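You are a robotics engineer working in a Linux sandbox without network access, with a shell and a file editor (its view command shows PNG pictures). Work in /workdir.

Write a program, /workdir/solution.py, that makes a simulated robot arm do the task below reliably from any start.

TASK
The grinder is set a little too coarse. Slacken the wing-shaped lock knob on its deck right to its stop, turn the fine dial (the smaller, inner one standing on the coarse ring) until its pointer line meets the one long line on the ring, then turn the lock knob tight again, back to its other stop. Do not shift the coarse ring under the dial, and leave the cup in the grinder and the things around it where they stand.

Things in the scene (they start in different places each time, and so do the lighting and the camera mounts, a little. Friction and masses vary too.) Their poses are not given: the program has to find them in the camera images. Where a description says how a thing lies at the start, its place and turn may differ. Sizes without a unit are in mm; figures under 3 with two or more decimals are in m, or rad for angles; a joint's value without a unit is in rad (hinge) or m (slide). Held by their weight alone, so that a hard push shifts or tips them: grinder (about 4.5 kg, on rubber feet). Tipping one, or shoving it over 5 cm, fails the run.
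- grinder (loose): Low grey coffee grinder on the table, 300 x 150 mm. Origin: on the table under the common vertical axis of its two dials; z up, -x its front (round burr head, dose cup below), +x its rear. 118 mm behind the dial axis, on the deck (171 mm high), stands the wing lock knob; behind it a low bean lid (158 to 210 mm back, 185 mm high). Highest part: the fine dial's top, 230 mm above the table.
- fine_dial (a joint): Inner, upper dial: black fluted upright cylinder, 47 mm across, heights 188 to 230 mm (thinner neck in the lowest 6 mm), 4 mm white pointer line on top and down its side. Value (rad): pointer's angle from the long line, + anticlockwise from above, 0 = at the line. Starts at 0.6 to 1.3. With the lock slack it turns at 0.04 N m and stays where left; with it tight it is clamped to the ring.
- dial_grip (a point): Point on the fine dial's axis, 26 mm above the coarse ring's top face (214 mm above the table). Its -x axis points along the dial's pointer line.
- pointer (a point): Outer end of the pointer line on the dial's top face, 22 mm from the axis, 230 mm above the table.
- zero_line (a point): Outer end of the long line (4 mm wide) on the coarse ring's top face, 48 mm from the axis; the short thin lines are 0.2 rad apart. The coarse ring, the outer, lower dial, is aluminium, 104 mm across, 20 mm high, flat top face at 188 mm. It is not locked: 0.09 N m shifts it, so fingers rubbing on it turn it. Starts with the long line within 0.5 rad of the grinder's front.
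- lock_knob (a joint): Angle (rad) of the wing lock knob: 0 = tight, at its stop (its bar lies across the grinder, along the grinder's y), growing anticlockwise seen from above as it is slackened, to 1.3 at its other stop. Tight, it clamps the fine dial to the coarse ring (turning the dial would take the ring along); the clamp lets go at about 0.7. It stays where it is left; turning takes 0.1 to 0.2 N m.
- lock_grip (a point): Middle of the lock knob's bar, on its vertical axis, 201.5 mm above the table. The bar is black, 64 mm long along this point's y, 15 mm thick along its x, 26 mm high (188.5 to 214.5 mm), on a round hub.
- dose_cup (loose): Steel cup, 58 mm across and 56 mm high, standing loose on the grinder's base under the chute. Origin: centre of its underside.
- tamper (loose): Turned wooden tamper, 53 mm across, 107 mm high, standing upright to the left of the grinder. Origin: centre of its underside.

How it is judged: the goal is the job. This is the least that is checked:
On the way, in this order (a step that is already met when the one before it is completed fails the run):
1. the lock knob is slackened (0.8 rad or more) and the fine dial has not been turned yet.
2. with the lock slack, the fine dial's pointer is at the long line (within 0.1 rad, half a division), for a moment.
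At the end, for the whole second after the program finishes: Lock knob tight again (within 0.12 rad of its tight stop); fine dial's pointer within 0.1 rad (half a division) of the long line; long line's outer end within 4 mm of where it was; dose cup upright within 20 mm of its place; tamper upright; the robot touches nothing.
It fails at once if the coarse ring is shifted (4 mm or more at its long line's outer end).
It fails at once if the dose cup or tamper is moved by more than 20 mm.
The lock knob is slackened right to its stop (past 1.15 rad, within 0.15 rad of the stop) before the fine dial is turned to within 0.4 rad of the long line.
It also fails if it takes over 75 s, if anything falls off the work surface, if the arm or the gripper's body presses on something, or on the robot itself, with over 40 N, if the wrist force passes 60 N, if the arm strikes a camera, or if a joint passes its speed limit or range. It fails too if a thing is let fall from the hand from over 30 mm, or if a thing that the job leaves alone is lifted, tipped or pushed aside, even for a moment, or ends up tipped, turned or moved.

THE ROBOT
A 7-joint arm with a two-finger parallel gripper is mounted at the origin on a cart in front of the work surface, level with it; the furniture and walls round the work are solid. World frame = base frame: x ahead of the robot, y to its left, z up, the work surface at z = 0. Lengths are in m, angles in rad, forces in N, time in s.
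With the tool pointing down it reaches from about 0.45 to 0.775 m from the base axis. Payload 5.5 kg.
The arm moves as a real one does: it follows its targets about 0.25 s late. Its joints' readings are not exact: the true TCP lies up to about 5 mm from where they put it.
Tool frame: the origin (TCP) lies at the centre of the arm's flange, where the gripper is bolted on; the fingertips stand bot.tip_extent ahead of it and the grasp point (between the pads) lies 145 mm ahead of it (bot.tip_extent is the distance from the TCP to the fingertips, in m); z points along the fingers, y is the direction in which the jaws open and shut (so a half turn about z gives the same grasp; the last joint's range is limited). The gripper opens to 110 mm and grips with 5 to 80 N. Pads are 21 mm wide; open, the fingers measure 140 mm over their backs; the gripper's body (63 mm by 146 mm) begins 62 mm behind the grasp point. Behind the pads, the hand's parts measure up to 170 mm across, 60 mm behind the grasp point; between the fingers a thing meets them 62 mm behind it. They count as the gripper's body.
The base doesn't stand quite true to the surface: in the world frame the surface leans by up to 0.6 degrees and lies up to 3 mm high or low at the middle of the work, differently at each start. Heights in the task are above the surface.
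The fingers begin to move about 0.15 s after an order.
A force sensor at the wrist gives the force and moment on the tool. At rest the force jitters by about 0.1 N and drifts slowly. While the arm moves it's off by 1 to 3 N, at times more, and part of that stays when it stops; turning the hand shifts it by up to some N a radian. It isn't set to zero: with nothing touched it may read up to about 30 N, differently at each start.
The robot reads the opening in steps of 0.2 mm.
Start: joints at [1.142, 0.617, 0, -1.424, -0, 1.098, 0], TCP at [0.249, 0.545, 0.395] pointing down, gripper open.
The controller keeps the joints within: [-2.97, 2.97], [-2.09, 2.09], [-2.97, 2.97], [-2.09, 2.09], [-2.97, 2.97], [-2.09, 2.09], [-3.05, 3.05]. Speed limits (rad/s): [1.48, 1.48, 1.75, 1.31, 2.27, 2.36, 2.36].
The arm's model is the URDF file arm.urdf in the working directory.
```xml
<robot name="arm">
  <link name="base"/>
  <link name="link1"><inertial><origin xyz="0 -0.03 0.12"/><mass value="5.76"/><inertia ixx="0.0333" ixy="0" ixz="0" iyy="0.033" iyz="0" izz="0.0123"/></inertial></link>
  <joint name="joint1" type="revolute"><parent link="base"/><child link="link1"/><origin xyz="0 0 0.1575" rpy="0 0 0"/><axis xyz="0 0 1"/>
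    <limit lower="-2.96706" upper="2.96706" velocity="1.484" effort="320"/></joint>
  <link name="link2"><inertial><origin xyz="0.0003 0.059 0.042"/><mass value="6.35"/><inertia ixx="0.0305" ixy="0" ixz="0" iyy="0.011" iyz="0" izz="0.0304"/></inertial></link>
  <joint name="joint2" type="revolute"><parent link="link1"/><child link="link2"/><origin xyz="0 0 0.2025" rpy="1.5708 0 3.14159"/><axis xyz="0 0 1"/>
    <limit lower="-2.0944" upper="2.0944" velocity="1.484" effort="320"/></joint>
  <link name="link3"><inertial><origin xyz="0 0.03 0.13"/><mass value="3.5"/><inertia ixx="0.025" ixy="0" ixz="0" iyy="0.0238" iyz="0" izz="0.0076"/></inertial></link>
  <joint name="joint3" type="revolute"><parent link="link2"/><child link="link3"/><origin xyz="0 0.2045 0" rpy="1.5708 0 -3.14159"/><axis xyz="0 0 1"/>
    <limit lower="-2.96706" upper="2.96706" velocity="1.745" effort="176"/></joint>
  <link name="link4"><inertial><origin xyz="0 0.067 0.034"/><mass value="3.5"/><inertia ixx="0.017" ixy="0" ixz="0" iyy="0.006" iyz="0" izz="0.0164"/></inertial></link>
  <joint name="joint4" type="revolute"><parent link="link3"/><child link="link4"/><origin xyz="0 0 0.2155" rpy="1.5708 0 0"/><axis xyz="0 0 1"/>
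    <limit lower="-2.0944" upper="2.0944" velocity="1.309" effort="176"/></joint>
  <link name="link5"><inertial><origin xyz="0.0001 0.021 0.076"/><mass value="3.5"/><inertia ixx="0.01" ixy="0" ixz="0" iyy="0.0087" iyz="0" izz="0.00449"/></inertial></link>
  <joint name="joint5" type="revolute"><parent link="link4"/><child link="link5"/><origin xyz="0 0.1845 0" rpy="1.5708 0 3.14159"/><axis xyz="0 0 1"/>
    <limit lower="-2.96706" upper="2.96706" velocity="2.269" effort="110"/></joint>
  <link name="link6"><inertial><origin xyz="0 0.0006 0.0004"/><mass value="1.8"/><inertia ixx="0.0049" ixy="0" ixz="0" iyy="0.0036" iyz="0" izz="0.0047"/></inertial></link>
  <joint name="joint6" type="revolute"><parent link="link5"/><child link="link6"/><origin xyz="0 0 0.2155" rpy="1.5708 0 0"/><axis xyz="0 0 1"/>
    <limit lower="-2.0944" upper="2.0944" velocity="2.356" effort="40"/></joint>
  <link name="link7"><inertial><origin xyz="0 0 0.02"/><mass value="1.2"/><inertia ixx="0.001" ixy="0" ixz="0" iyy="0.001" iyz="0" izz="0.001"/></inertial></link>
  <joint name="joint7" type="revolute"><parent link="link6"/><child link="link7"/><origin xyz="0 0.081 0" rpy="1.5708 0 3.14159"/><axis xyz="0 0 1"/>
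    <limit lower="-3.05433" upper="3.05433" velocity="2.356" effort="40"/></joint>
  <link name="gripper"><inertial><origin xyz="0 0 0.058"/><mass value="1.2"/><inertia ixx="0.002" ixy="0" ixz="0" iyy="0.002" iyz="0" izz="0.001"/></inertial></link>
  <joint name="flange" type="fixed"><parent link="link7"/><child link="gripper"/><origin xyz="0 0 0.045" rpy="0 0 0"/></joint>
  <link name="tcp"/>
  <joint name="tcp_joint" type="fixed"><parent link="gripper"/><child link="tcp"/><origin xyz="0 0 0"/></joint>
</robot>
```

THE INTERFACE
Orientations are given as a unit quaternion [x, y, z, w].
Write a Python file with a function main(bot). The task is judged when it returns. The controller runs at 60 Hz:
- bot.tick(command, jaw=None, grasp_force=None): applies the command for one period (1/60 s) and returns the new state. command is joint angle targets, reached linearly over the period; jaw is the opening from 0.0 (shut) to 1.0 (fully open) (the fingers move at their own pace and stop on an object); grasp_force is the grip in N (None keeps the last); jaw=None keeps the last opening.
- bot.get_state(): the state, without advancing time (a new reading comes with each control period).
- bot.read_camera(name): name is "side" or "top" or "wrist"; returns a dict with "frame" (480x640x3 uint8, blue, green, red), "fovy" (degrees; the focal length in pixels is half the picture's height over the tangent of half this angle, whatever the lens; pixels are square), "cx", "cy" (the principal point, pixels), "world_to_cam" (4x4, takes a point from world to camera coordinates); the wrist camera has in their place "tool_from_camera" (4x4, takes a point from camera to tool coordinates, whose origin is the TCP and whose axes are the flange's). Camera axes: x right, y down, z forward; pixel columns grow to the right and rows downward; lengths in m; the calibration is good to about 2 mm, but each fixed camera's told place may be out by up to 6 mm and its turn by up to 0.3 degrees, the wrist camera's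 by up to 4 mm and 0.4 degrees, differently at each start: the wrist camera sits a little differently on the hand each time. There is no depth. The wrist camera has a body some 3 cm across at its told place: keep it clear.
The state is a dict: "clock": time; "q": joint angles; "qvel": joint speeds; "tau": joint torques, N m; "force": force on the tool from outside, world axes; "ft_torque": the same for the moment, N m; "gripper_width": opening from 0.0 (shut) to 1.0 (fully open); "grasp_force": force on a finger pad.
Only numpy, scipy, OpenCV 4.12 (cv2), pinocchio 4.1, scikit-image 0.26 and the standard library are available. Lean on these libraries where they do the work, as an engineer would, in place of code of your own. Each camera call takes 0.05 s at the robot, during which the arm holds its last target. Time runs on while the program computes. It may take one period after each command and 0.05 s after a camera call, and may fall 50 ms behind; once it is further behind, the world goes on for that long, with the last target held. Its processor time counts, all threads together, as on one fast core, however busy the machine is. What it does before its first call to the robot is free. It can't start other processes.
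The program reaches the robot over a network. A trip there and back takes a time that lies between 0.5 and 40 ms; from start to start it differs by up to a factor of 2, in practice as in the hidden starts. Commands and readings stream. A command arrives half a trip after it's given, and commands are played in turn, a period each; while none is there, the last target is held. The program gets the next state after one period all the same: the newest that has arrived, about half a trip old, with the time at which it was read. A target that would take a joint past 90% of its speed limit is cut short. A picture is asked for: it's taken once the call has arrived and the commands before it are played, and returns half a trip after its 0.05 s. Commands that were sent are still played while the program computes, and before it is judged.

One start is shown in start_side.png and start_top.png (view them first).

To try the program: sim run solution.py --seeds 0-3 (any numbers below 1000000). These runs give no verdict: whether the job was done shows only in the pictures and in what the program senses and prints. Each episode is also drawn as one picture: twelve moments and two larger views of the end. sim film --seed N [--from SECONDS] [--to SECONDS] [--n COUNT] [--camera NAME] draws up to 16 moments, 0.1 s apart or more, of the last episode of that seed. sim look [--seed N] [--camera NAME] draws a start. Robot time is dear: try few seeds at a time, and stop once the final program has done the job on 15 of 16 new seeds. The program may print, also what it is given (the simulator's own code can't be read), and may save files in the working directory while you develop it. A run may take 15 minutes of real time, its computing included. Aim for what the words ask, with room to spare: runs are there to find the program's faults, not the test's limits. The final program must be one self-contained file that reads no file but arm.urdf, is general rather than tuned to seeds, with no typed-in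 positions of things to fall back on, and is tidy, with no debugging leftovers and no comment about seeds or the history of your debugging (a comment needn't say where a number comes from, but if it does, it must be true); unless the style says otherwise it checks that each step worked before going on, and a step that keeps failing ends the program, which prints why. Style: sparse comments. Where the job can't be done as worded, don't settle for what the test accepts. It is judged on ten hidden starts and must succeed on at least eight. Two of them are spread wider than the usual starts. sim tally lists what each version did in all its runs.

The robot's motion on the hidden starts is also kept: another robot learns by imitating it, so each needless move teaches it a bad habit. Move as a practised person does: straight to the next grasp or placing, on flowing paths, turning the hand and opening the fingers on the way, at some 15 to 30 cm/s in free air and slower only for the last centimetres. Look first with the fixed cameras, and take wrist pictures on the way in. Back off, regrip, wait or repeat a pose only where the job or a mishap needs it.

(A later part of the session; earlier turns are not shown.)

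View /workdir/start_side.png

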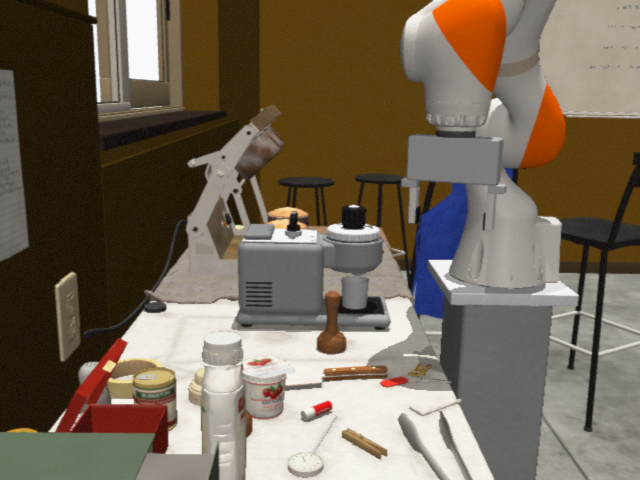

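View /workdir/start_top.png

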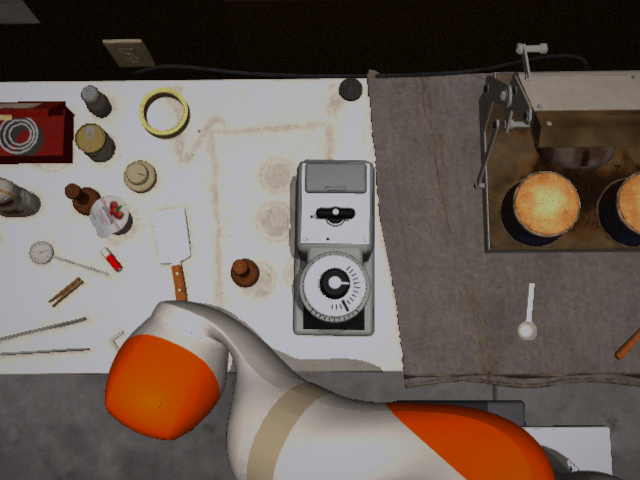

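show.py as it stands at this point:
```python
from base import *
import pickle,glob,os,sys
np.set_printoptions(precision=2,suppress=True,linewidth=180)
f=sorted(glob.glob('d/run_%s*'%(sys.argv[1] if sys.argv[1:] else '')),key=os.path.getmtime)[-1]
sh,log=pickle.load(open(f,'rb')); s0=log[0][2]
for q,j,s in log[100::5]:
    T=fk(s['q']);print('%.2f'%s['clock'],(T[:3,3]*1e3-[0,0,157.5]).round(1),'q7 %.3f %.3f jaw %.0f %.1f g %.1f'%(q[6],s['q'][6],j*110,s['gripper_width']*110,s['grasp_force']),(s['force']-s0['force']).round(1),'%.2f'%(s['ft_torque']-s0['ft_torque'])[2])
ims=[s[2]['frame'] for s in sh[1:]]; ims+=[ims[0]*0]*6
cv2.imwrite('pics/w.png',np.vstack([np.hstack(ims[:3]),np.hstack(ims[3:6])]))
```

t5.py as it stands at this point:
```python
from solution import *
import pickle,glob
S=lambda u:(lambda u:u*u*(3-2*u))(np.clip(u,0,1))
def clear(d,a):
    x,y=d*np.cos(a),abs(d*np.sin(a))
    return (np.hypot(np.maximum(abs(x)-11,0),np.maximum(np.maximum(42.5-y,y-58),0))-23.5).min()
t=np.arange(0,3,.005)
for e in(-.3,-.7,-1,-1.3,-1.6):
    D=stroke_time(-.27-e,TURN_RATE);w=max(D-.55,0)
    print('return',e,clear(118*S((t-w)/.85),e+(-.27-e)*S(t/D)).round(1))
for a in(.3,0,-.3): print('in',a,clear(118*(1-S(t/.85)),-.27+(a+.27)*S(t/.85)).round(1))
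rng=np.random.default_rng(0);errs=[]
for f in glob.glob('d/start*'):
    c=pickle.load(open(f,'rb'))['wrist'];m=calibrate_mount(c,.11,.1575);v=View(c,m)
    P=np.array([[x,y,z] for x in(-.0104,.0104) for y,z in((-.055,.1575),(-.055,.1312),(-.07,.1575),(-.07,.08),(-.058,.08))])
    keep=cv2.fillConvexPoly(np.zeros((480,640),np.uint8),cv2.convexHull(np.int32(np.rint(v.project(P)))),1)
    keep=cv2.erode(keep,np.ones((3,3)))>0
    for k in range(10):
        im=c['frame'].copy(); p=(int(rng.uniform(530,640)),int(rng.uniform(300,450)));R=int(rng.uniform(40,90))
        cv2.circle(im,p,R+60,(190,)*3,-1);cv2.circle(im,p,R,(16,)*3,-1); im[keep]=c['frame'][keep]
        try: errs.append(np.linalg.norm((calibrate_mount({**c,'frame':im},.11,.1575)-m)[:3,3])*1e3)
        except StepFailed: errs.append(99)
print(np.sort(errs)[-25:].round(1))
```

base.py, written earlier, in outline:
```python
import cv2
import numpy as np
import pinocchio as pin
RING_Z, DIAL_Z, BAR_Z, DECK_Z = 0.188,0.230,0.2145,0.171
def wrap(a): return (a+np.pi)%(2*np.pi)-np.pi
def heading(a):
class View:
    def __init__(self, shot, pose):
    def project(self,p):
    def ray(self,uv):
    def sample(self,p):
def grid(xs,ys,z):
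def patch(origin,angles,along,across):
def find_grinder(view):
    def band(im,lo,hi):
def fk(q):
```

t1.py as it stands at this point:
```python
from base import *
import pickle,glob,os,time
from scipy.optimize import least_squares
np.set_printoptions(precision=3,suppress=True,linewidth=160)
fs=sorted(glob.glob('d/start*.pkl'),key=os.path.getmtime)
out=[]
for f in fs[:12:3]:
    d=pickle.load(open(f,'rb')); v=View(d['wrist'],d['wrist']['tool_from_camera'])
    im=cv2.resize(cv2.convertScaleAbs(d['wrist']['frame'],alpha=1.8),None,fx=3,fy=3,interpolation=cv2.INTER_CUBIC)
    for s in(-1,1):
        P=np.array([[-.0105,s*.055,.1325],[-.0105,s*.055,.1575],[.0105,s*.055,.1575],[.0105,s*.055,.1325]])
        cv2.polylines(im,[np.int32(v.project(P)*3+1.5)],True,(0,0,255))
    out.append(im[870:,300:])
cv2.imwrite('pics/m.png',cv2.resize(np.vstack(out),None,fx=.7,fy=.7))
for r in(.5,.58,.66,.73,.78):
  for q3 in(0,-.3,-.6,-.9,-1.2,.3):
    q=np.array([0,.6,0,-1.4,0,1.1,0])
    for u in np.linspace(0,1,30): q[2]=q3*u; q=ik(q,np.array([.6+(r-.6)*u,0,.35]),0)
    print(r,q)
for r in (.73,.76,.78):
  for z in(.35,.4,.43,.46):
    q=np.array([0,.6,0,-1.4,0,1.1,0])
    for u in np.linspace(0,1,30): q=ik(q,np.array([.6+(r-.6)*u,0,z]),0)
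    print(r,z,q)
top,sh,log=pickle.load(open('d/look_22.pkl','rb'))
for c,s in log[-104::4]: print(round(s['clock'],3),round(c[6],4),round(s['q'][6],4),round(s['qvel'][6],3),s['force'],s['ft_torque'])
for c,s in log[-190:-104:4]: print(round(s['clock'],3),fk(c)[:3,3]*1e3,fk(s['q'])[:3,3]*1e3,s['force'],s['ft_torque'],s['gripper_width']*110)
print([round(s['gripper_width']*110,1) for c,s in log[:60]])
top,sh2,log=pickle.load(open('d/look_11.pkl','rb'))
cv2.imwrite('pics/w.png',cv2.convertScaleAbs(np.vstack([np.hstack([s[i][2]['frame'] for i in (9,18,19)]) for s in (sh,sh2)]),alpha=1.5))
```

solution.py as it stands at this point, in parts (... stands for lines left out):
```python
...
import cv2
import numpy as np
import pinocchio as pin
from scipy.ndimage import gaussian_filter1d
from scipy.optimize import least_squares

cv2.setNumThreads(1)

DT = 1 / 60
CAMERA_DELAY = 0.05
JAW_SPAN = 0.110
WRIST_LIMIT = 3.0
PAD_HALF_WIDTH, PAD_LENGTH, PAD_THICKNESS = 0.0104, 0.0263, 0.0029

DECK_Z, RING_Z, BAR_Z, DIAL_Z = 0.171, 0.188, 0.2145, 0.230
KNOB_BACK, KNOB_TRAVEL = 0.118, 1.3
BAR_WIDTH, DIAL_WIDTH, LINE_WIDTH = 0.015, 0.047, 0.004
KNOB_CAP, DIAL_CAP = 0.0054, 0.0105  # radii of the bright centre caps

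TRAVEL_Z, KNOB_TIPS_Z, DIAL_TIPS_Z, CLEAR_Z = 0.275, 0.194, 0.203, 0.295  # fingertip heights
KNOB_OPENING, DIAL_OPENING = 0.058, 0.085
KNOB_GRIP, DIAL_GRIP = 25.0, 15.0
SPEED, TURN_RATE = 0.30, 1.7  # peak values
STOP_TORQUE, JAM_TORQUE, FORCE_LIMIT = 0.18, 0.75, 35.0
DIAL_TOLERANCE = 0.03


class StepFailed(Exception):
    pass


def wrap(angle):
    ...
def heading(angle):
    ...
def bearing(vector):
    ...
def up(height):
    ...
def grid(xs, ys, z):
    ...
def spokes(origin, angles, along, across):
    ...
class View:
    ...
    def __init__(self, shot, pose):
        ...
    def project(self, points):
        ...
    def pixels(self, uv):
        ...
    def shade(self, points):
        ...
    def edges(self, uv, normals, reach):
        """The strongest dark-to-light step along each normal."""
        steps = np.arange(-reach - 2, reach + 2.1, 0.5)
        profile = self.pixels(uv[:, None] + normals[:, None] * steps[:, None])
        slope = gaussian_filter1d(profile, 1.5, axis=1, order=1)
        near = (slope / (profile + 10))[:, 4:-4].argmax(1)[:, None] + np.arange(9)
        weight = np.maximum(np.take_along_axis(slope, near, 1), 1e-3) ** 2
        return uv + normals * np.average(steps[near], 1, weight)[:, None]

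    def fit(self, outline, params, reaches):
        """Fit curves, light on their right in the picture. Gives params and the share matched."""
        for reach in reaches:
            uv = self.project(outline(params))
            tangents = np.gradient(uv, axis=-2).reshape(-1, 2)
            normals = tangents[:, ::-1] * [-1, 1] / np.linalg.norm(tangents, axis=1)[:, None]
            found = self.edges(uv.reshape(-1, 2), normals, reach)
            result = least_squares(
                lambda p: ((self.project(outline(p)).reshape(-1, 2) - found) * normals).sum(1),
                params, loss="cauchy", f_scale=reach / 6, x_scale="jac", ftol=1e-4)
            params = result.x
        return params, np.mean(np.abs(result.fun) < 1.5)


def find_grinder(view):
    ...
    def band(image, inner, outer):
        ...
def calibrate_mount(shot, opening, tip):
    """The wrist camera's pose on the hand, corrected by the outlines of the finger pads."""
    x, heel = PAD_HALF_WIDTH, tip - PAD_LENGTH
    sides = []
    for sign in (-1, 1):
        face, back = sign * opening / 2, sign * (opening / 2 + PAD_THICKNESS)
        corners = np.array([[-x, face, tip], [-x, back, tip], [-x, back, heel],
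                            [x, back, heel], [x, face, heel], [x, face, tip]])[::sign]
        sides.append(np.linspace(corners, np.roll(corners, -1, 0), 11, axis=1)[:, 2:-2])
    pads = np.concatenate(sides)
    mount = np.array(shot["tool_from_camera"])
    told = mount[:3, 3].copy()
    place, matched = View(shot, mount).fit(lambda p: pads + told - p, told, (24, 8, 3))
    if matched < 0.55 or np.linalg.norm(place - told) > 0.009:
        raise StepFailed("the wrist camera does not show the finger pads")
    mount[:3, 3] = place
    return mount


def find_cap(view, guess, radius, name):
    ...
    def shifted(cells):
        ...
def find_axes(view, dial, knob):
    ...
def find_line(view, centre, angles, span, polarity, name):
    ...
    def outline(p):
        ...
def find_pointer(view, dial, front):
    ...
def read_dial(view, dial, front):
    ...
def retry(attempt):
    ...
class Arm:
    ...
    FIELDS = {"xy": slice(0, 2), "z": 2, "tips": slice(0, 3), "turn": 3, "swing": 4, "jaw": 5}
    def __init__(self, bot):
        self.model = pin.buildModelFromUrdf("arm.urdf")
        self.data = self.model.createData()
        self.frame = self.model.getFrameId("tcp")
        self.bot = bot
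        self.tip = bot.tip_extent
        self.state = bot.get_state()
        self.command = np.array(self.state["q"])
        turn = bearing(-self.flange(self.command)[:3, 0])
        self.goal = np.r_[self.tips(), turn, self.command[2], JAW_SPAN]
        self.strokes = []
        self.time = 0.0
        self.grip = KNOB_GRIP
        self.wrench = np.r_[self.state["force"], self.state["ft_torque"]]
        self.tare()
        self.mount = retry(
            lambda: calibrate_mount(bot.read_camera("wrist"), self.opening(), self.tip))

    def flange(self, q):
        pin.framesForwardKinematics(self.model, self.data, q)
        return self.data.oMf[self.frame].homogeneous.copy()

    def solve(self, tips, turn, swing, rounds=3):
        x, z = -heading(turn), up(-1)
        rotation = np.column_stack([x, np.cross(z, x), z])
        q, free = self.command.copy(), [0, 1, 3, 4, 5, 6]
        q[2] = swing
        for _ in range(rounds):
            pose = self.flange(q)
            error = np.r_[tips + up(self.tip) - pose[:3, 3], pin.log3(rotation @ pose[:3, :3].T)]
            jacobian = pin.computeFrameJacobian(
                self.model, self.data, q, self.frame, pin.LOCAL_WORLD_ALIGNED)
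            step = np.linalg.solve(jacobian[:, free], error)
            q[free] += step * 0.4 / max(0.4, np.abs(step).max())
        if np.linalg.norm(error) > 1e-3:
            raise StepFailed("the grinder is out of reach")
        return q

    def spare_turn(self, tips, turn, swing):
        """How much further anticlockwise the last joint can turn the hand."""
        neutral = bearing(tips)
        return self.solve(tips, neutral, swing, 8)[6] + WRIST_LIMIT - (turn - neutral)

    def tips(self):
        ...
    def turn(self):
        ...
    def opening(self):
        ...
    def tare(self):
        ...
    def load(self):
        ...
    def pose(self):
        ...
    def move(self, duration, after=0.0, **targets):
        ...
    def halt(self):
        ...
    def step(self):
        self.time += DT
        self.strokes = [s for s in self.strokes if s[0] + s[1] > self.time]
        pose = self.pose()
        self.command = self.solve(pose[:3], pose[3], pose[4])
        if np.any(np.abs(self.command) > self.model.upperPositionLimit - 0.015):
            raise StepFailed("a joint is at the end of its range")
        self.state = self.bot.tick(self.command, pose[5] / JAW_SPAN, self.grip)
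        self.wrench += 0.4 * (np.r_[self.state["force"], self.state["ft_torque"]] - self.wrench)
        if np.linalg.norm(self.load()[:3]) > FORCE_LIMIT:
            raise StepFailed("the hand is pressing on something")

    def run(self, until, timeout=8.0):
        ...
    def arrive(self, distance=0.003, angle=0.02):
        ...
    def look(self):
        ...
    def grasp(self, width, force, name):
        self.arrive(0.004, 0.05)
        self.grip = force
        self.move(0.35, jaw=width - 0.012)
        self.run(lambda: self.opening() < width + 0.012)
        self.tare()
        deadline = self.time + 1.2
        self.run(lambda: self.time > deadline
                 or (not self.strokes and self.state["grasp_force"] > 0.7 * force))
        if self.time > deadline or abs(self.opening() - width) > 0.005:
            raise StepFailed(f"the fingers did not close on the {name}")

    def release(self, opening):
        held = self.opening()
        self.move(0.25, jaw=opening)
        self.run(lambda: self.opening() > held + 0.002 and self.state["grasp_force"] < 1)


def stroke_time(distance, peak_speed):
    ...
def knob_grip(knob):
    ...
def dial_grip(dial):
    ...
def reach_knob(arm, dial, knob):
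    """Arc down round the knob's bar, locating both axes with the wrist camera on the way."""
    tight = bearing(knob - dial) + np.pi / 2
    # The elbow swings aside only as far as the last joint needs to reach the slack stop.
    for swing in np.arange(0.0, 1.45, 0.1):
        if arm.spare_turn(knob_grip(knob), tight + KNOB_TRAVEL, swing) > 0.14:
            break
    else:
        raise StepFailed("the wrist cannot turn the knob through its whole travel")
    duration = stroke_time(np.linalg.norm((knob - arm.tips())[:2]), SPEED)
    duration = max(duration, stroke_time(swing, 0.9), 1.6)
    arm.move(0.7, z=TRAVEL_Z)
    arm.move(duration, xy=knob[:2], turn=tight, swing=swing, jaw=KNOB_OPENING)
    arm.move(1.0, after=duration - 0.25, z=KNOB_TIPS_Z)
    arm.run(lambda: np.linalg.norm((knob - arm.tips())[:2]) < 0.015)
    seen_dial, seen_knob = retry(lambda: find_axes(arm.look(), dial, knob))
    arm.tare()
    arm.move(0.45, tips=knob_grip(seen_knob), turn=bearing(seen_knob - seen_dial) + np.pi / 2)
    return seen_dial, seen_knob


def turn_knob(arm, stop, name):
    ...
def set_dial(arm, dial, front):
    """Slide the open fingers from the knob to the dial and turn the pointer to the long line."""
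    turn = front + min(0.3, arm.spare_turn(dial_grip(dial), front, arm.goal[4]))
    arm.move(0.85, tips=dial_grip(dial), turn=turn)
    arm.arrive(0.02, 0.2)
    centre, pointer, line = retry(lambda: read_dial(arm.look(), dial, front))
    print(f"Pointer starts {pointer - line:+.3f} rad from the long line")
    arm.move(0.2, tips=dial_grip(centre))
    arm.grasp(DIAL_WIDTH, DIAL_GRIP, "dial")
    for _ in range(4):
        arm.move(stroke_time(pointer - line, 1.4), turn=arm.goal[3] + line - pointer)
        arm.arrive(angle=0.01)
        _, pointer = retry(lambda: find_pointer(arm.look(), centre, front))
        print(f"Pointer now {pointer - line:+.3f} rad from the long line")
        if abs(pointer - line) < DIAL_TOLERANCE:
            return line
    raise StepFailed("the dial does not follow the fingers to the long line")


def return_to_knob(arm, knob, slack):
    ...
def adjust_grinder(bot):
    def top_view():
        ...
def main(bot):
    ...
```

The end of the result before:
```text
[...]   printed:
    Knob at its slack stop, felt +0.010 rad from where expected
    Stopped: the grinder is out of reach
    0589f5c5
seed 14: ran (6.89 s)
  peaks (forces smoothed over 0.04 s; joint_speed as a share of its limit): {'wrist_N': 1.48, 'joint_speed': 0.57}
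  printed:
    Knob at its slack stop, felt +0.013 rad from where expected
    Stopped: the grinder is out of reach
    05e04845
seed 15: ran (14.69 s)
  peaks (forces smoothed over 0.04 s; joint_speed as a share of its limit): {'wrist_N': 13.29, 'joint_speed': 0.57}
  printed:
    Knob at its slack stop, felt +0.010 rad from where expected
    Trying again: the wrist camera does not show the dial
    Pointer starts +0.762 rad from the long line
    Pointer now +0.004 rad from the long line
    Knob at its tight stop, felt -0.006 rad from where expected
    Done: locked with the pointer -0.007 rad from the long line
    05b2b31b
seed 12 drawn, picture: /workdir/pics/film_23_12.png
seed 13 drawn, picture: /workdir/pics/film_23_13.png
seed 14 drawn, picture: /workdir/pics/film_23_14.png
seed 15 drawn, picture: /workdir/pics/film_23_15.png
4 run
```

```bash
cd /workdir; python show.py 05b2b31b | awk 'NR%3==0'
```

View /workdir/pics/w.png

```text
2.07 [546.6 404.6 261.1] q7 -0.998 -0.987 jaw 58 57.9 g 0.0 [-0.   0.5 -0. ] -0.02
2.32 [551.  402.1 241. ] q7 -1.004 -0.998 jaw 58 57.9 g 0.0 [-1.5 -0.8 -0.3] -0.02
2.57 [555.6 398.8 213.1] q7 -1.005 -1.003 jaw 58 57.9 g 0.0 [ 0.2 -1.  -0.1] -0.02
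2.82 [556.9 397.7 195.9] q7 -1.005 -1.005 jaw 58 57.9 g 0.0 [-0.3  0.3 -1.2] -0.02
3.07 [557.  397.6 192.4] q7 -1.005 -1.005 jaw 17 56.2 g 0.0 [-0.1 -0.1  0.3] -0.02
3.32 [556.8 397.6 191.9] q7 -1.006 -1.005 jaw 3 14.9 g 25.0 [-5.5  0.7  2.2] 0.01
3.57 [556.8 397.6 191.9] q7 -1.137 -1.017 jaw 3 14.9 g 25.0 [-7.5 -1.3  3.4] -0.14
3.82 [556.9 397.6 191.9] q7 -1.427 -1.150 jaw 3 14.9 g 25.0 [-5.9 -0.2  2.2] -0.15
4.07 [557.  397.6 191.9] q7 -1.771 -1.423 jaw 3 14.9 g 25.0 [-1.3  0.5  0.9] -0.17
4.32 [557.2 397.6 191.9] q7 -2.078 -1.753 jaw 3 14.9 g 25.0 [ 2.9  1.4 -1.6] -0.17
4.57 [557.3 397.8 192. ] q7 -2.254 -2.051 jaw 3 14.9 g 24.9 [ 5.4  5.8 -4.5] -0.15
4.82 [557.3 397.8 192. ] q7 -2.300 -2.225 jaw 3 14.9 g 25.0 [ 6.8  7.4 -4.7] -0.15
5.07 [557.3 397.9 192. ] q7 -2.348 -2.294 jaw 3 14.9 g 25.0 [ 6.8  7.8 -4. ] -0.15
5.32 [557.3 397.8 191.9] q7 -2.315 -2.343 jaw 56 15.1 g 25.8 [ 8.4  8.2 -5.3] -0.77
5.57 [557.  397.6 191.9] q7 -2.346 -2.325 jaw 85 65.9 g 0.0 [-0.   0.2 -0.1] 0.02
5.82 [545.9 397.  192.7] q7 -2.513 -2.362 jaw 85 84.8 g 0.0 [ 0.8 -0.8  0.2] 0.03
6.07 [507.3 395.4 195.9] q7 -2.697 -2.511 jaw 85 85.0 g 0.0 [-0.4  1.2 -0.2] 0.04
6.32 [462.9 393.1 199.4] q7 -2.768 -2.680 jaw 85 85.0 g 0.0 [-1.9  0.3  1.9] 0.06
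6.72 [440.1 391.3 201. ] q7 -2.766 -2.764 jaw 69 85.0 g 0.0 [-0.4 -0.5  0.4] 0.07
6.97 [438.6 391.7 201. ] q7 -2.766 -2.766 jaw 35 60.6 g 0.0 [-0.5  0.2  0.2] 0.07
7.22 [438.4 391.7 201. ] q7 -2.684 -2.765 jaw 35 46.6 g 15.0 [ 1.5 -1.5  0.1] 0.11
7.47 [438.4 391.7 201. ] q7 -2.374 -2.661 jaw 35 46.6 g 15.0 [ 1.6 -0.7  0.5] 0.13
7.72 [438.4 391.8 201.1] q7 -2.072 -2.381 jaw 35 46.6 g 15.0 [ 1.2 -0.9 -0.5] 0.10
7.97 [438.4 391.8 201.1] q7 -2.005 -2.109 jaw 35 46.6 g 15.0 [ 0.8  0.5 -1.6] 0.05
8.22 [438.4 391.8 201.1] q7 -2.005 -2.019 jaw 35 46.6 g 15.0 [ 1.5  0.7 -0.7] 0.05
8.54 [438.4 391.8 201.1] q7 -2.005 -2.006 jaw 80 46.6 g 15.0 [ 1.4  0.3 -1. ] 0.05
8.79 [438.5 391.8 201. ] q7 -2.089 -2.007 jaw 85 81.7 g 0.0 [-0.7 -0.3  0.1] 0.00
9.04 [453.4 392.8 199.9] q7 -2.253 -2.102 jaw 85 85.0 g 0.0 [-1.4 -0.6 -0.3] 0.02
9.29 [495.1 395.2 196.9] q7 -2.294 -2.232 jaw 85 85.0 g 0.0 [-0.1  0.2  1.2] 0.03
9.54 [538.2 397.1 193.5] q7 -2.305 -2.287 jaw 63 84.4 g 0.0 [0.8 0.5 0.1] 0.02
9.79 [554.4 397.5 192. ] q7 -2.305 -2.303 jaw 55 60.8 g 0.0 [ 0.4 -0.6  0.2] 0.02
10.04 [556.8 397.5 191.9] q7 -2.305 -2.305 jaw 6 48.0 g 0.0 [-0.1  0.   0.3] 0.03
10.29 [557.  397.7 191.9] q7 -2.291 -2.305 jaw 3 14.9 g 25.0 [-0.   2.6 -0.9] 0.09
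10.54 [557.  397.7 191.9] q7 -2.107 -2.274 jaw 3 14.9 g 25.0 [-0.8  2.1 -0.5] 0.14
10.79 [557.  397.7 191.9] q7 -1.793 -2.099 jaw 3 14.9 g 25.0 [-1.1  0.8 -0.1] 0.14
11.04 [557.  397.6 191.9] q7 -1.451 -1.801 jaw 3 14.9 g 25.0 [-3.2  0.1  0.2] 0.13
11.29 [556.9 397.6 191.8] q7 -1.169 -1.471 jaw 3 14.9 g 25.0 [-5.8 -2.5  2.7] 0.11
11.54 [556.8 397.5 191.8] q7 -1.044 -1.197 jaw 3 14.9 g 25.0 [-8.2 -2.5  3.9] 0.10
11.79 [556.7 397.6 191.8] q7 -0.998 -1.062 jaw 3 14.9 g 25.0 [-8.9 -4.6  3.9] 0.10
12.04 [556.7 397.6 191.8] q7 -0.950 -1.002 jaw 3 14.9 g 25.1 [-10.5  -4.    4.4] 0.36
12.29 [556.7 397.5 191.8] q7 -0.999 -0.971 jaw 57 15.3 g 25.7 [-9.9 -5.6  5.6] 0.70
12.54 [557.  397.5 192.5] q7 -0.999 -0.994 jaw 58 56.2 g 0.0 [-0.2 -0.4 -0.5] -0.02
12.79 [557.2 397.6 215.2] q7 -0.999 -0.998 jaw 58 57.9 g 0.0 [ 0.2  1.2 -1.9] -0.01
13.04 [557.5 397.8 261.6] q7 -0.999 -0.999 jaw 58 57.9 g 0.0 [-0.2 -0.2  1.6] -0.02
13.29 [557.2 397.7 289.6] q7 -0.999 -0.999 jaw 58 57.9 g 0.0 [ 0.2 -0.2  0.8] -0.02
```

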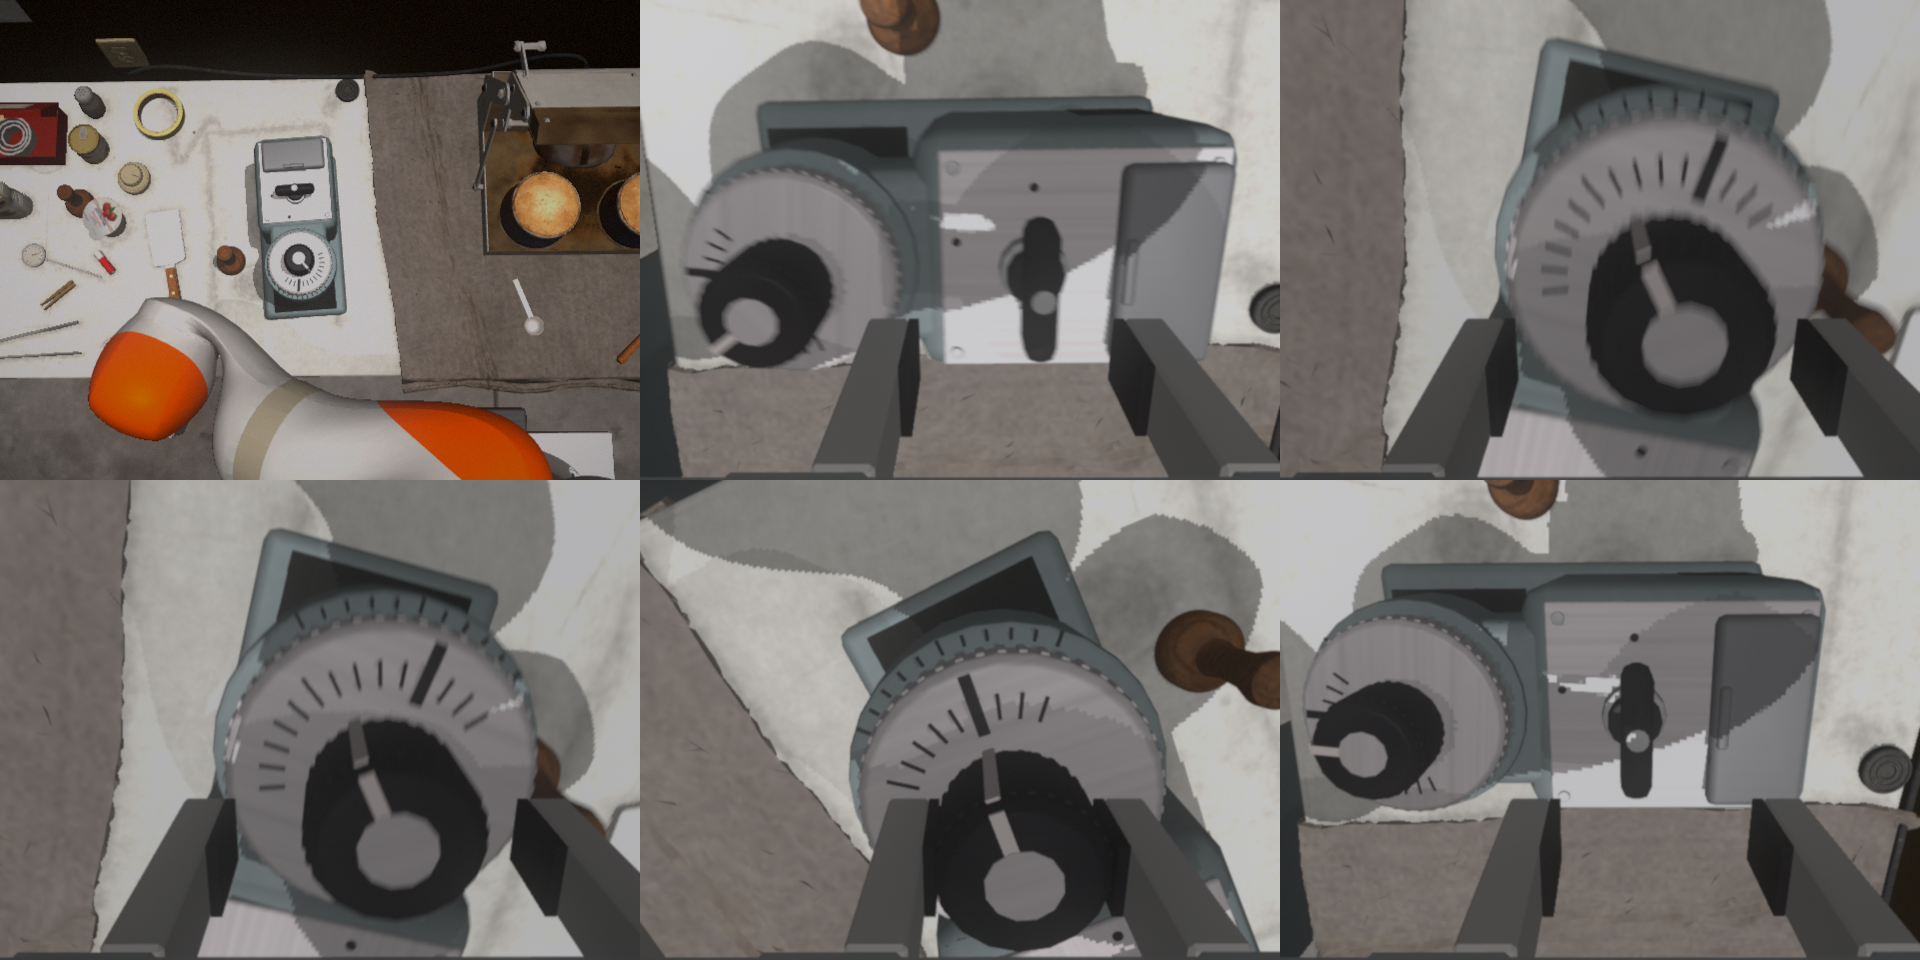

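```bash
cd /workdir; python - <<'E'
s=open('solution.py').read()
def r(a,b):
    global s
    assert s.count(a)==1,a
    s=s.replace(a,b)
r("np.arange(-reach - 2, reach + 2.1, 0.5)","np.arange(-reach - 5, reach + 5.1, 0.5)")
r("""        near = (slope / (profile + 10))[:, 4:-4].argmax(1)[:, None] + np.arange(9)
        weight = np.maximum(np.take_along_axis(slope, near, 1), 1e-3) ** 2
        return uv + normals * np.average(steps[near], 1, weight)[:, None]
""","""        place = steps[10:-10][(slope / (profile + 10))[:, 10:-10].argmax(1)]
        for _ in range(4):  # slide to the middle of a step that motion has blurred
            weight = np.maximum(slope, 1e-3) ** 2 * (np.abs(steps - place[:, None]) < 3.5)
            place = weight @ steps / weight.sum(1)
        return uv + normals * place[:, None]
""")
r("""        neutral = bearing(tips)
        return self.solve(tips, neutral, swing, 8)[6] + WRIST_LIMIT - (turn - neutral)""",
"""        present = self.pose()[3]
        return self.solve(tips, present, swing)[6] + WRIST_LIMIT - (turn - present)""")
r("swing, rounds=3)","swing)")
r("range(rounds)","range(25)")
r("""            jacobian = pin""","""            if np.linalg.norm(error) < 1e-6:
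                return q
            jacobian = pin""")
r("""        if np.linalg.norm(error) > 1e-3:
            raise StepFailed("the grinder is out of reach")
        return q
""","""        raise StepFailed("the grinder is out of reach")
""")
r("arm.arrive(0.02, 0.2)","arm.arrive(0.01, 0.2)")
r("[:2]) < 0.015)","[:2]) < 0.01)")
r("DIAL_TOLERANCE = 0.03\n","YIELD_FORCE, YIELD_RATE = 2.5, 1.5e-4  # N, m/s per N\nDIAL_TOLERANCE = 0.03\n")
r("        self.grip = KNOB_GRIP\n","        self.grip = KNOB_GRIP\n        self.holding = False\n")
r("""        pose = self.pose()
        self.command""","""        if self.holding:  # give way sideways, so that the hand centres on the axis it turns
            push = self.load()[:2]
            self.goal[:2] += YIELD_RATE * DT * (push - np.clip(push, -YIELD_FORCE, YIELD_FORCE))
        pose = self.pose()
        self.command""")
r("""close on the {name}")
""","""close on the {name}")
        self.holding = True
""")
r("        held = self.opening()\n","        self.holding = False\n        held = self.opening()\n")
open('solution.py','w').write(s)
E
python t5.py | tail -2; python t4.py | head -16 | cut -c1-22 | paste -s
cat > t6.py <<'E'
import solution
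from solution import *
from base import fk
import pickle,glob,os,sys
np.set_printoptions(precision=1,suppress=True,linewidth=200)
of=View.fit;ms=[]
def fit(s,*a):
    r=of(s,*a);ms.append(int(r[1]*100));return r
View.fit=fit
tiles=[]
for f in sorted(glob.glob('d/run*'),key=os.path.getmtime)[-int(sys.argv[1]):]:
    sh,log=pickle.load(open(f,'rb'));ms.clear()
    T=calibrate_mount(sh[0][2],.11,.1575);top=sh[1][2]
    d,k=find_grinder(View(top,np.linalg.inv(top['world_to_cam'])))
    V=[View(c,fk(b['q']+(a['q']-b['q'])*.05/(b['clock']-a['clock']))@T) for n,a,c,b in sh[2:]]
    try:
        d1,k1=find_axes(V[0],d,k);fr=bearing(k1-d1)+np.pi
        c,p,l=read_dial(V[1],d1,fr);find_pointer(V[-2],c,fr)
        try: l2='%.3f'%(read_dial(V[-2],c,fr)[2]-l)
        except StepFailed: l2='hidden'
        d2,k2=find_axes(V[-1],d1,k1)
        Q=np.array([x[0] for x in log])
        print(f[6:14],'top err',(k1-k)*1e3,'moved',(d2-d1)*1e3,'%.3f'%(bearing(k2-d2)-bearing(k1-d1)),'ring',l2,'q3 %.1f q7 %.2f'%(Q[:,2].max(),Q[:,6].min()),ms)
    except (StepFailed,IndexError) as e: print(f,e,ms)
    tiles.append(cv2.resize(np.hstack([sh[-2][2]['frame'][:,160:600],sh[-1][2]['frame'][:,:480]]),None,fx=.52,fy=.52,interpolation=cv2.INTER_AREA))
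tiles+=[tiles[0]*0]*(-len(tiles)%4)
cv2.imwrite('pics/m.png',np.vstack([np.hstack(tiles[i:i+4]) for i in range(0,len(tiles),4)]))
E
python t6.py 5; cat solution.py wrap.txt > dev.py; sim run dev.py --seeds 13; sed 's/^WRIST_LIMIT = 3.0/WRIST_LIMIT = 2.6/' dev.py > dev2.py; sim run dev2.py --seeds 14; python t6.py 2
```

```text
in 0 18.7
in -0.3 14.0
[-0.91  1.    0.95] [5
0561c0cf top err [  9.4 -10.1  -0.4] moved [-0.2  0.   0.3] 0.002 ring -0.002 q3 0.0 q7 -2.99 [100, 93, 100, 93, 100, 100, 93, 100, 93, 100, 100, 93, 100]
d/run_05e04845.pkl list index out of range [100, 95, 100]
d/run_0589f5c5.pkl list index out of range [100, 93, 100]
0561a09e top err [ 4.3 -6.7  3.7] moved [ 0.4 -0.3 -0.1] 0.002 ring -0.010 q3 0.0 q7 -3.00 [100, 93, 100, 95, 100, 100, 95, 100, 95, 100, 100, 95, 100]
d/run_05b2b31b.pkl the wrist camera does not show the dial [100, 91, 87, 60]
seed 13: ran (14.55 s)
  peaks (forces smoothed over 0.04 s; joint_speed as a share of its limit): {'wrist_N': 10.2, 'joint_speed': 0.57}
  printed:
    Knob at its slack stop, felt +0.010 rad from where expected
    Pointer starts +0.681 rad from the long line
    Pointer now +0.007 rad from the long line
    Knob at its tight stop, felt -0.007 rad from where expected
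    Done: locked with the pointer -0.001 rad from the long line
    0589f5c5
seed 13 drawn, picture: /workdir/pics/film_24_13.png
1 run
seed 14: ran (15.24 s)
  peaks (forces smoothed over 0.04 s; joint_speed as a share of its limit): {'wrist_N': 2.7, 'joint_speed': 0.67}
  printed:
    Knob at its slack stop, felt +0.010 rad from where expected
    Pointer starts +1.043 rad from the long line
    Pointer now +0.005 rad from the long line
    Knob at its tight stop, felt -0.007 rad from where expected
    Done: locked with the pointer -0.006 rad from the long line
    05e04845
seed 14 drawn, picture: /workdir/pics/film_25_14.png
1 run
0589f5c5 top err [ 2.5 -1.9 -0.7] moved [0.1 0.2 0.8] 0.001 ring -0.009 q3 0.0 q7 -3.00 [100, 93, 100, 93, 100, 100, 95, 100, 95, 100, 100, 95, 100]
05e04845 top err [ 4.8 -9.9 -0.7] moved [ 0.4 -0.1  0.4] 0.002 ring -0.006 q3 1.1 q7 -2.60 [100, 89, 100, 93, 100, 100, 93, 100, 93, 100, 100, 93, 100]
Traceback (most recent call last):
  File "/workdir/t5.py", line 14, in <module>
    c=pickle.load(open(f,'rb'))['wrist'];m=calibrate_mount(c,.11,.1575);v=View(c,m)
                                           ~~~~~~~~~~~~~~~^^^^^^^^^^^^^
  File "/workdir/solution.py", line 151, in calibrate_mount
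    raise StepFailed("the wrist camera does not show the finger pads")
solution.StepFailed: the wrist camera does not show the finger pads
Traceback (most recent call last):
  File "/workdir/t4.py", line 6, in <module>
    d=pickle.load(open(f,'rb'));t=time.time();m=calibrate_mount(d['wrist'],.11,.1575);t1=time.time()
                                                ~~~~~~~~~~~~~~~^^^^^^^^^^^^^^^^^^^^^^
  File "/workdir/solution.py", line 151, in calibrate_mount
    raise StepFailed("the wrist camera does not show the finger pads")
solution.StepFailed: the wrist camera does not show the finger pads
```

```bash
cd /workdir; cat > t7.py <<'E'
from solution import *
import pickle,glob,os
np.set_printoptions(precision=2,suppress=True,linewidth=200)
of=View.fit
def fit(s,o,p,rs):
    out=[]
    for r in rs: p,m=of(s,o,p,(r,)); out+=[(p-s.eye)*1e3,round(m,2)]
    print(*out); return p,m
View.fit=fit
for f in sorted(glob.glob('d/start*'),key=os.path.getmtime):
    try: calibrate_mount(pickle.load(open(f,'rb'))['wrist'],.11,.1575)
    except StepFailed: print('FAIL')
E
python t7.py
```

```text
[-1.1   0.97  1.11] 0.83 [-1.02  1.    1.03] 0.92 [-0.91  1.    0.95] 0.83
[-0.   -4.18  0.  ] 0.0 [-0.   -3.55  0.  ] 0.36 [-0.12 -2.52  0.46] 0.46
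FAIL
[-2.02  0.25 -0.22] 1.0 [-2.03  0.24 -0.22] 1.0 [-2.07  0.24 -0.18] 1.0
[ 1.12 -0.22  1.55] 0.86 [ 1.24 -0.17  1.58] 0.96 [ 1.28 -0.16  1.53] 0.94
[ 3.65  0.65 -1.74] 0.93 [ 3.62  0.64 -1.78] 1.0 [ 3.6   0.65 -1.76] 1.0
[ 1.49 -0.24 -3.  ] 0.81 [ 1.69 -0.19 -3.15] 0.87 [ 1.81 -0.19 -3.19] 0.86
[0.98 0.96 2.84] 0.85 [1.04 0.96 2.84] 0.95 [1.11 0.97 2.77] 0.93
[ 1.09 -1.3   0.91] 0.87 [ 1.05 -1.3   1.01] 0.92 [ 1.13 -1.3   0.95] 0.88
[-0.1  -1.68  0.89] 0.81 [-0.04 -1.7   1.03] 0.98 [-0.08 -1.7   1.1 ] 0.98
[1.03 1.35 1.04] 0.86 [1.08 1.34 1.14] 1.0 [1.09 1.34 1.11] 1.0
[-0.  -3.5 -0. ] 0.18 [-1.41 -2.78 -1.92] 0.92 [-1.32 -2.77 -2.01] 0.92
[-2.29  0.89 -0.83] 0.93 [-2.22  0.88 -0.89] 1.0 [-2.23  0.88 -0.89] 1.0
[ 2.32 -0.61  2.24] 0.89 [ 2.3  -0.62  2.33] 1.0 [ 2.29 -0.61  2.32] 1.0
[1.03 1.74 1.79] 0.77 [0.96 1.73 1.93] 1.0 [0.96 1.73 1.93] 1.0
[-0.75  0.63  0.71] 0.99 [-0.76  0.64  0.68] 1.0 [-0.72  0.65  0.64] 1.0
[-0.   -2.02  0.  ] 0.27 [ 1.66 -3.89  2.36] 0.79 [ 1.68 -3.91  2.42] 1.0
```

```bash
cd /workdir; python - <<'E'
s=open('solution.py').read()
s=s.replace('''params, loss="cauchy", f_scale=reach / 6, x_scale="jac", ftol=1e-4)''','''params, loss="soft_l1" if reach > 4 else "cauchy", f_scale=0.7, ftol=1e-5)''').replace("(24, 8, 3)","(24, 12, 6, 3)")
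open('solution.py','w').write(s)
E
python t7.py | awk -F'[' '{print $2,$NF}'; python t5.py | tail -2; python t4.py | cut -c1-150 | sed -n '1,4p;17,50p'; python t6.py 5
```

```text
-1.08  0.97  1.09] 0.83  -0.94  1.01  0.96] 0.83
-0.59 -2.93  0.65] 0.77  -0.47 -2.93  0.67] 1.0
-2.03  0.25 -0.21] 1.0  -2.05  0.24 -0.2 ] 1.0
 1.12 -0.21  1.57] 0.86   1.26 -0.17  1.55] 0.95
 3.67  0.65 -1.72] 0.93   3.61  0.65 -1.77] 1.0
 1.4  -0.25 -3.  ] 0.73   1.76 -0.19 -3.17] 0.88
0.92 0.95 2.89] 0.85  1.09 0.97 2.79] 0.93
 1.1  -1.3   0.94] 0.87   1.1  -1.3   0.98] 0.88
-0.12 -1.68  1.  ] 0.81  -0.06 -1.69  1.07] 0.99
1.02 1.35 1.09] 0.86  1.08 1.34 1.12] 1.0
-1.99 -2.85 -1.73] 0.52  -1.36 -2.77 -1.99] 0.92
-2.26  0.89 -0.86] 0.93  -2.22  0.88 -0.89] 1.0
 2.31 -0.61  2.29] 0.89   2.29 -0.62  2.32] 1.0
1.01 1.74 1.83] 0.77  0.96 1.73 1.93] 1.0
-0.75  0.63  0.7 ] 0.98  -0.74  0.64  0.66] 1.0
 1.37 -3.9   2.56] 0.82   1.67 -3.91  2.43] 1.0
[0.4 0.4 0.4 0.4 0.4 0.5 0.5 0.5 0.5 0.6 0.6 0.6 0.6 0.6 0.6 0.6 0.6 0.6
 0.6 0.6 0.7 0.8 0.8 0.9 1.7]
[-0.94  1.01  0.96] [510.   266.   230.   626.48 247.11 214.5 ] 0.031 0.078
[-0.47 -2.93  0.67] [460.   304.   230.   577.3  316.86 214.5 ] 0.013 0.049
[-2.05  0.24 -0.2 ] [512.   176.   230.   627.18 201.66 214.5 ] 0.012 0.049
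[ 1.26 -0.17  1.55] [384.   304.   230.   488.16 359.45 214.5 ] 0.012 0.048
7 mv [469.22 294.26 230.35 586.53 307.   214.88] (array([469.12, 294.04, 230.  ]), 3.764) 2.885 0.01
8 mv [469.5  294.04 230.13 586.8  306.81 214.64] (array([469.5 , 294.04, 230.13]), 3.768) 2.888 0.01
9 rest [469.28 294.19 230.04 586.57 307.09 214.54] (array([469.32, 294.24, 230.13]), 3.768) 2.887 0.009
10 mv [469.27 294.2  229.14 586.57 307.02 213.57] (array([469.7 , 294.74, 230.13]), 3.767) 2.889 0.01
11 mv [469.04 294.15 229.97 586.33 307.09 214.47] (array([469.13, 294.25, 230.13]), 3.767) 2.887 0.009
12 rest [469.01 294.2  229.97 586.3  307.11 214.46] (array([469.1 , 294.31, 230.13]), 3.766) 2.889 0.013
13 mv [469.07 293.99 229.99 586.33 307.11 214.49] None None 0.009
14 mv [469.21 294.16 229.89 586.5  307.14 214.38] (array([469.27, 294.27, 230.13]), 3.768) 2.888 0.01
15 rest None None None 0.018
16 mv [469.25 294.32 230.24 586.54 307.25 214.76] (array([469.25, 294.31, 230.13]), 3.767) None 0.01
17 mv None (array([468.45, 294.06, 230.13]), 3.77) 2.89 0.009
18 rest None (array([469.99, 294.31, 230.13]), 3.766) 2.888 0.011
19 rest None (array([469.73, 294.33, 230.13]), 3.765) 2.89 0.01
20 rest None (array([469.49, 293.64, 230.13]), 3.765) 2.884 0.011
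[469.3  294.25 230.26] [0.11 0.28 0.07 0.59 0.14 0.2  0.07 0.08 0.87 0.54 0.25 0.47]
[586.39 307.25 214.88] [0.25 0.46 0.12 0.31 0.14 0.19 0.17 0.12 0.06 0.06]
7 mv [512.34 175.6  229.29 628.76 194.83 213.73] (array([512.5, 176.1, 230. ]), 4.866) None 0.009
8 mv [512.11 175.84 228.77 628.49 195.3  213.17] (array([512.11, 175.84, 228.77]), 4.864) None 0.01
9 rest [512.13 175.82 228.62 628.5  195.37 213.01] (array([512.19, 175.9 , 228.77]), 4.865) None 0.013
10 mv [512.12 175.84 228.04 628.5  195.35 212.38] (array([512.42, 176.23, 228.77]), 4.865) None 0.01
11 mv [511.81 175.83 228.24 628.21 195.2  212.58] (array([512.06, 176.16, 228.77]), 4.866) None 0.011
12 rest [511.73 175.85 228.48 628.15 195.1  212.82] (array([511.88, 176.05, 228.77]), 4.864) None 0.01
13 mv [511.89 175.29 228.91 628.17 195.39 213.3 ] (array([511.83, 175.2 , 228.77]), 4.875) None 0.01
14 mv [511.89 175.31 229.21 628.09 195.82 213.63] (array([511.78, 175.13, 228.77]), 4.87) None 0.01
15 rest None None None 0.006
16 mv [510.92 175.16 229.36 627.09 195.86 213.8 ] (array([510.88, 175.15, 228.77]), 4.863) None 0.016
17 mv [510.62 174.5  231.05 626.77 195.3  215.65] (array([511.16, 174.8 , 228.77]), 4.846) 3.782 0.009
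18 rest None (array([511.86, 174.69, 228.77]), 4.856) 3.781 0.009
19 rest None (array([511.63, 174.55, 228.77]), 4.851) 3.78 0.009
20 rest None (array([511.58, 174.23, 228.77]), 4.849) 3.77 0.011
[511.69 175.03 227.97] [0.47 0.33 0.42 0.73 0.55 0.5  0.31 0.22 0.86 0.34 0.54 0.49 1.04]
[628.02 195.76 213.99] [0.87 0.3  0.3  0.29 0.12 0.16 0.09 0.16 0.38 0.91 0.18]
0561c0cf top err [  9.4 -10.1  -0.4] moved [-0.2  0.   0.3] 0.002 ring -0.002 q3 0.0 q7 -2.99 [100, 93, 100, 93, 100, 100, 93, 100, 93, 100, 100, 93, 100]
0561a09e top err [ 4.3 -6.7  3.6] moved [ 0.4 -0.3 -0.1] 0.002 ring -0.011 q3 0.0 q7 -3.00 [100, 93, 100, 95, 100, 100, 95, 100, 95, 100, 100, 95, 100]
d/run_05b2b31b.pkl the wrist camera does not show the dial [100, 93, 87, 45]
0589f5c5 top err [ 2.5 -1.9 -0.7] moved [0.1 0.2 0.8] 0.001 ring -0.009 q3 0.0 q7 -3.00 [100, 93, 100, 93, 100, 100, 95, 100, 95, 100, 100, 95, 100]
05e04845 top err [ 4.8 -9.9 -0.7] moved [ 0.4 -0.1  0.4] 0.002 ring -0.006 q3 1.1 q7 -2.60 [100, 87, 100, 93, 100, 100, 93, 100, 93, 100, 100, 93, 100]
```

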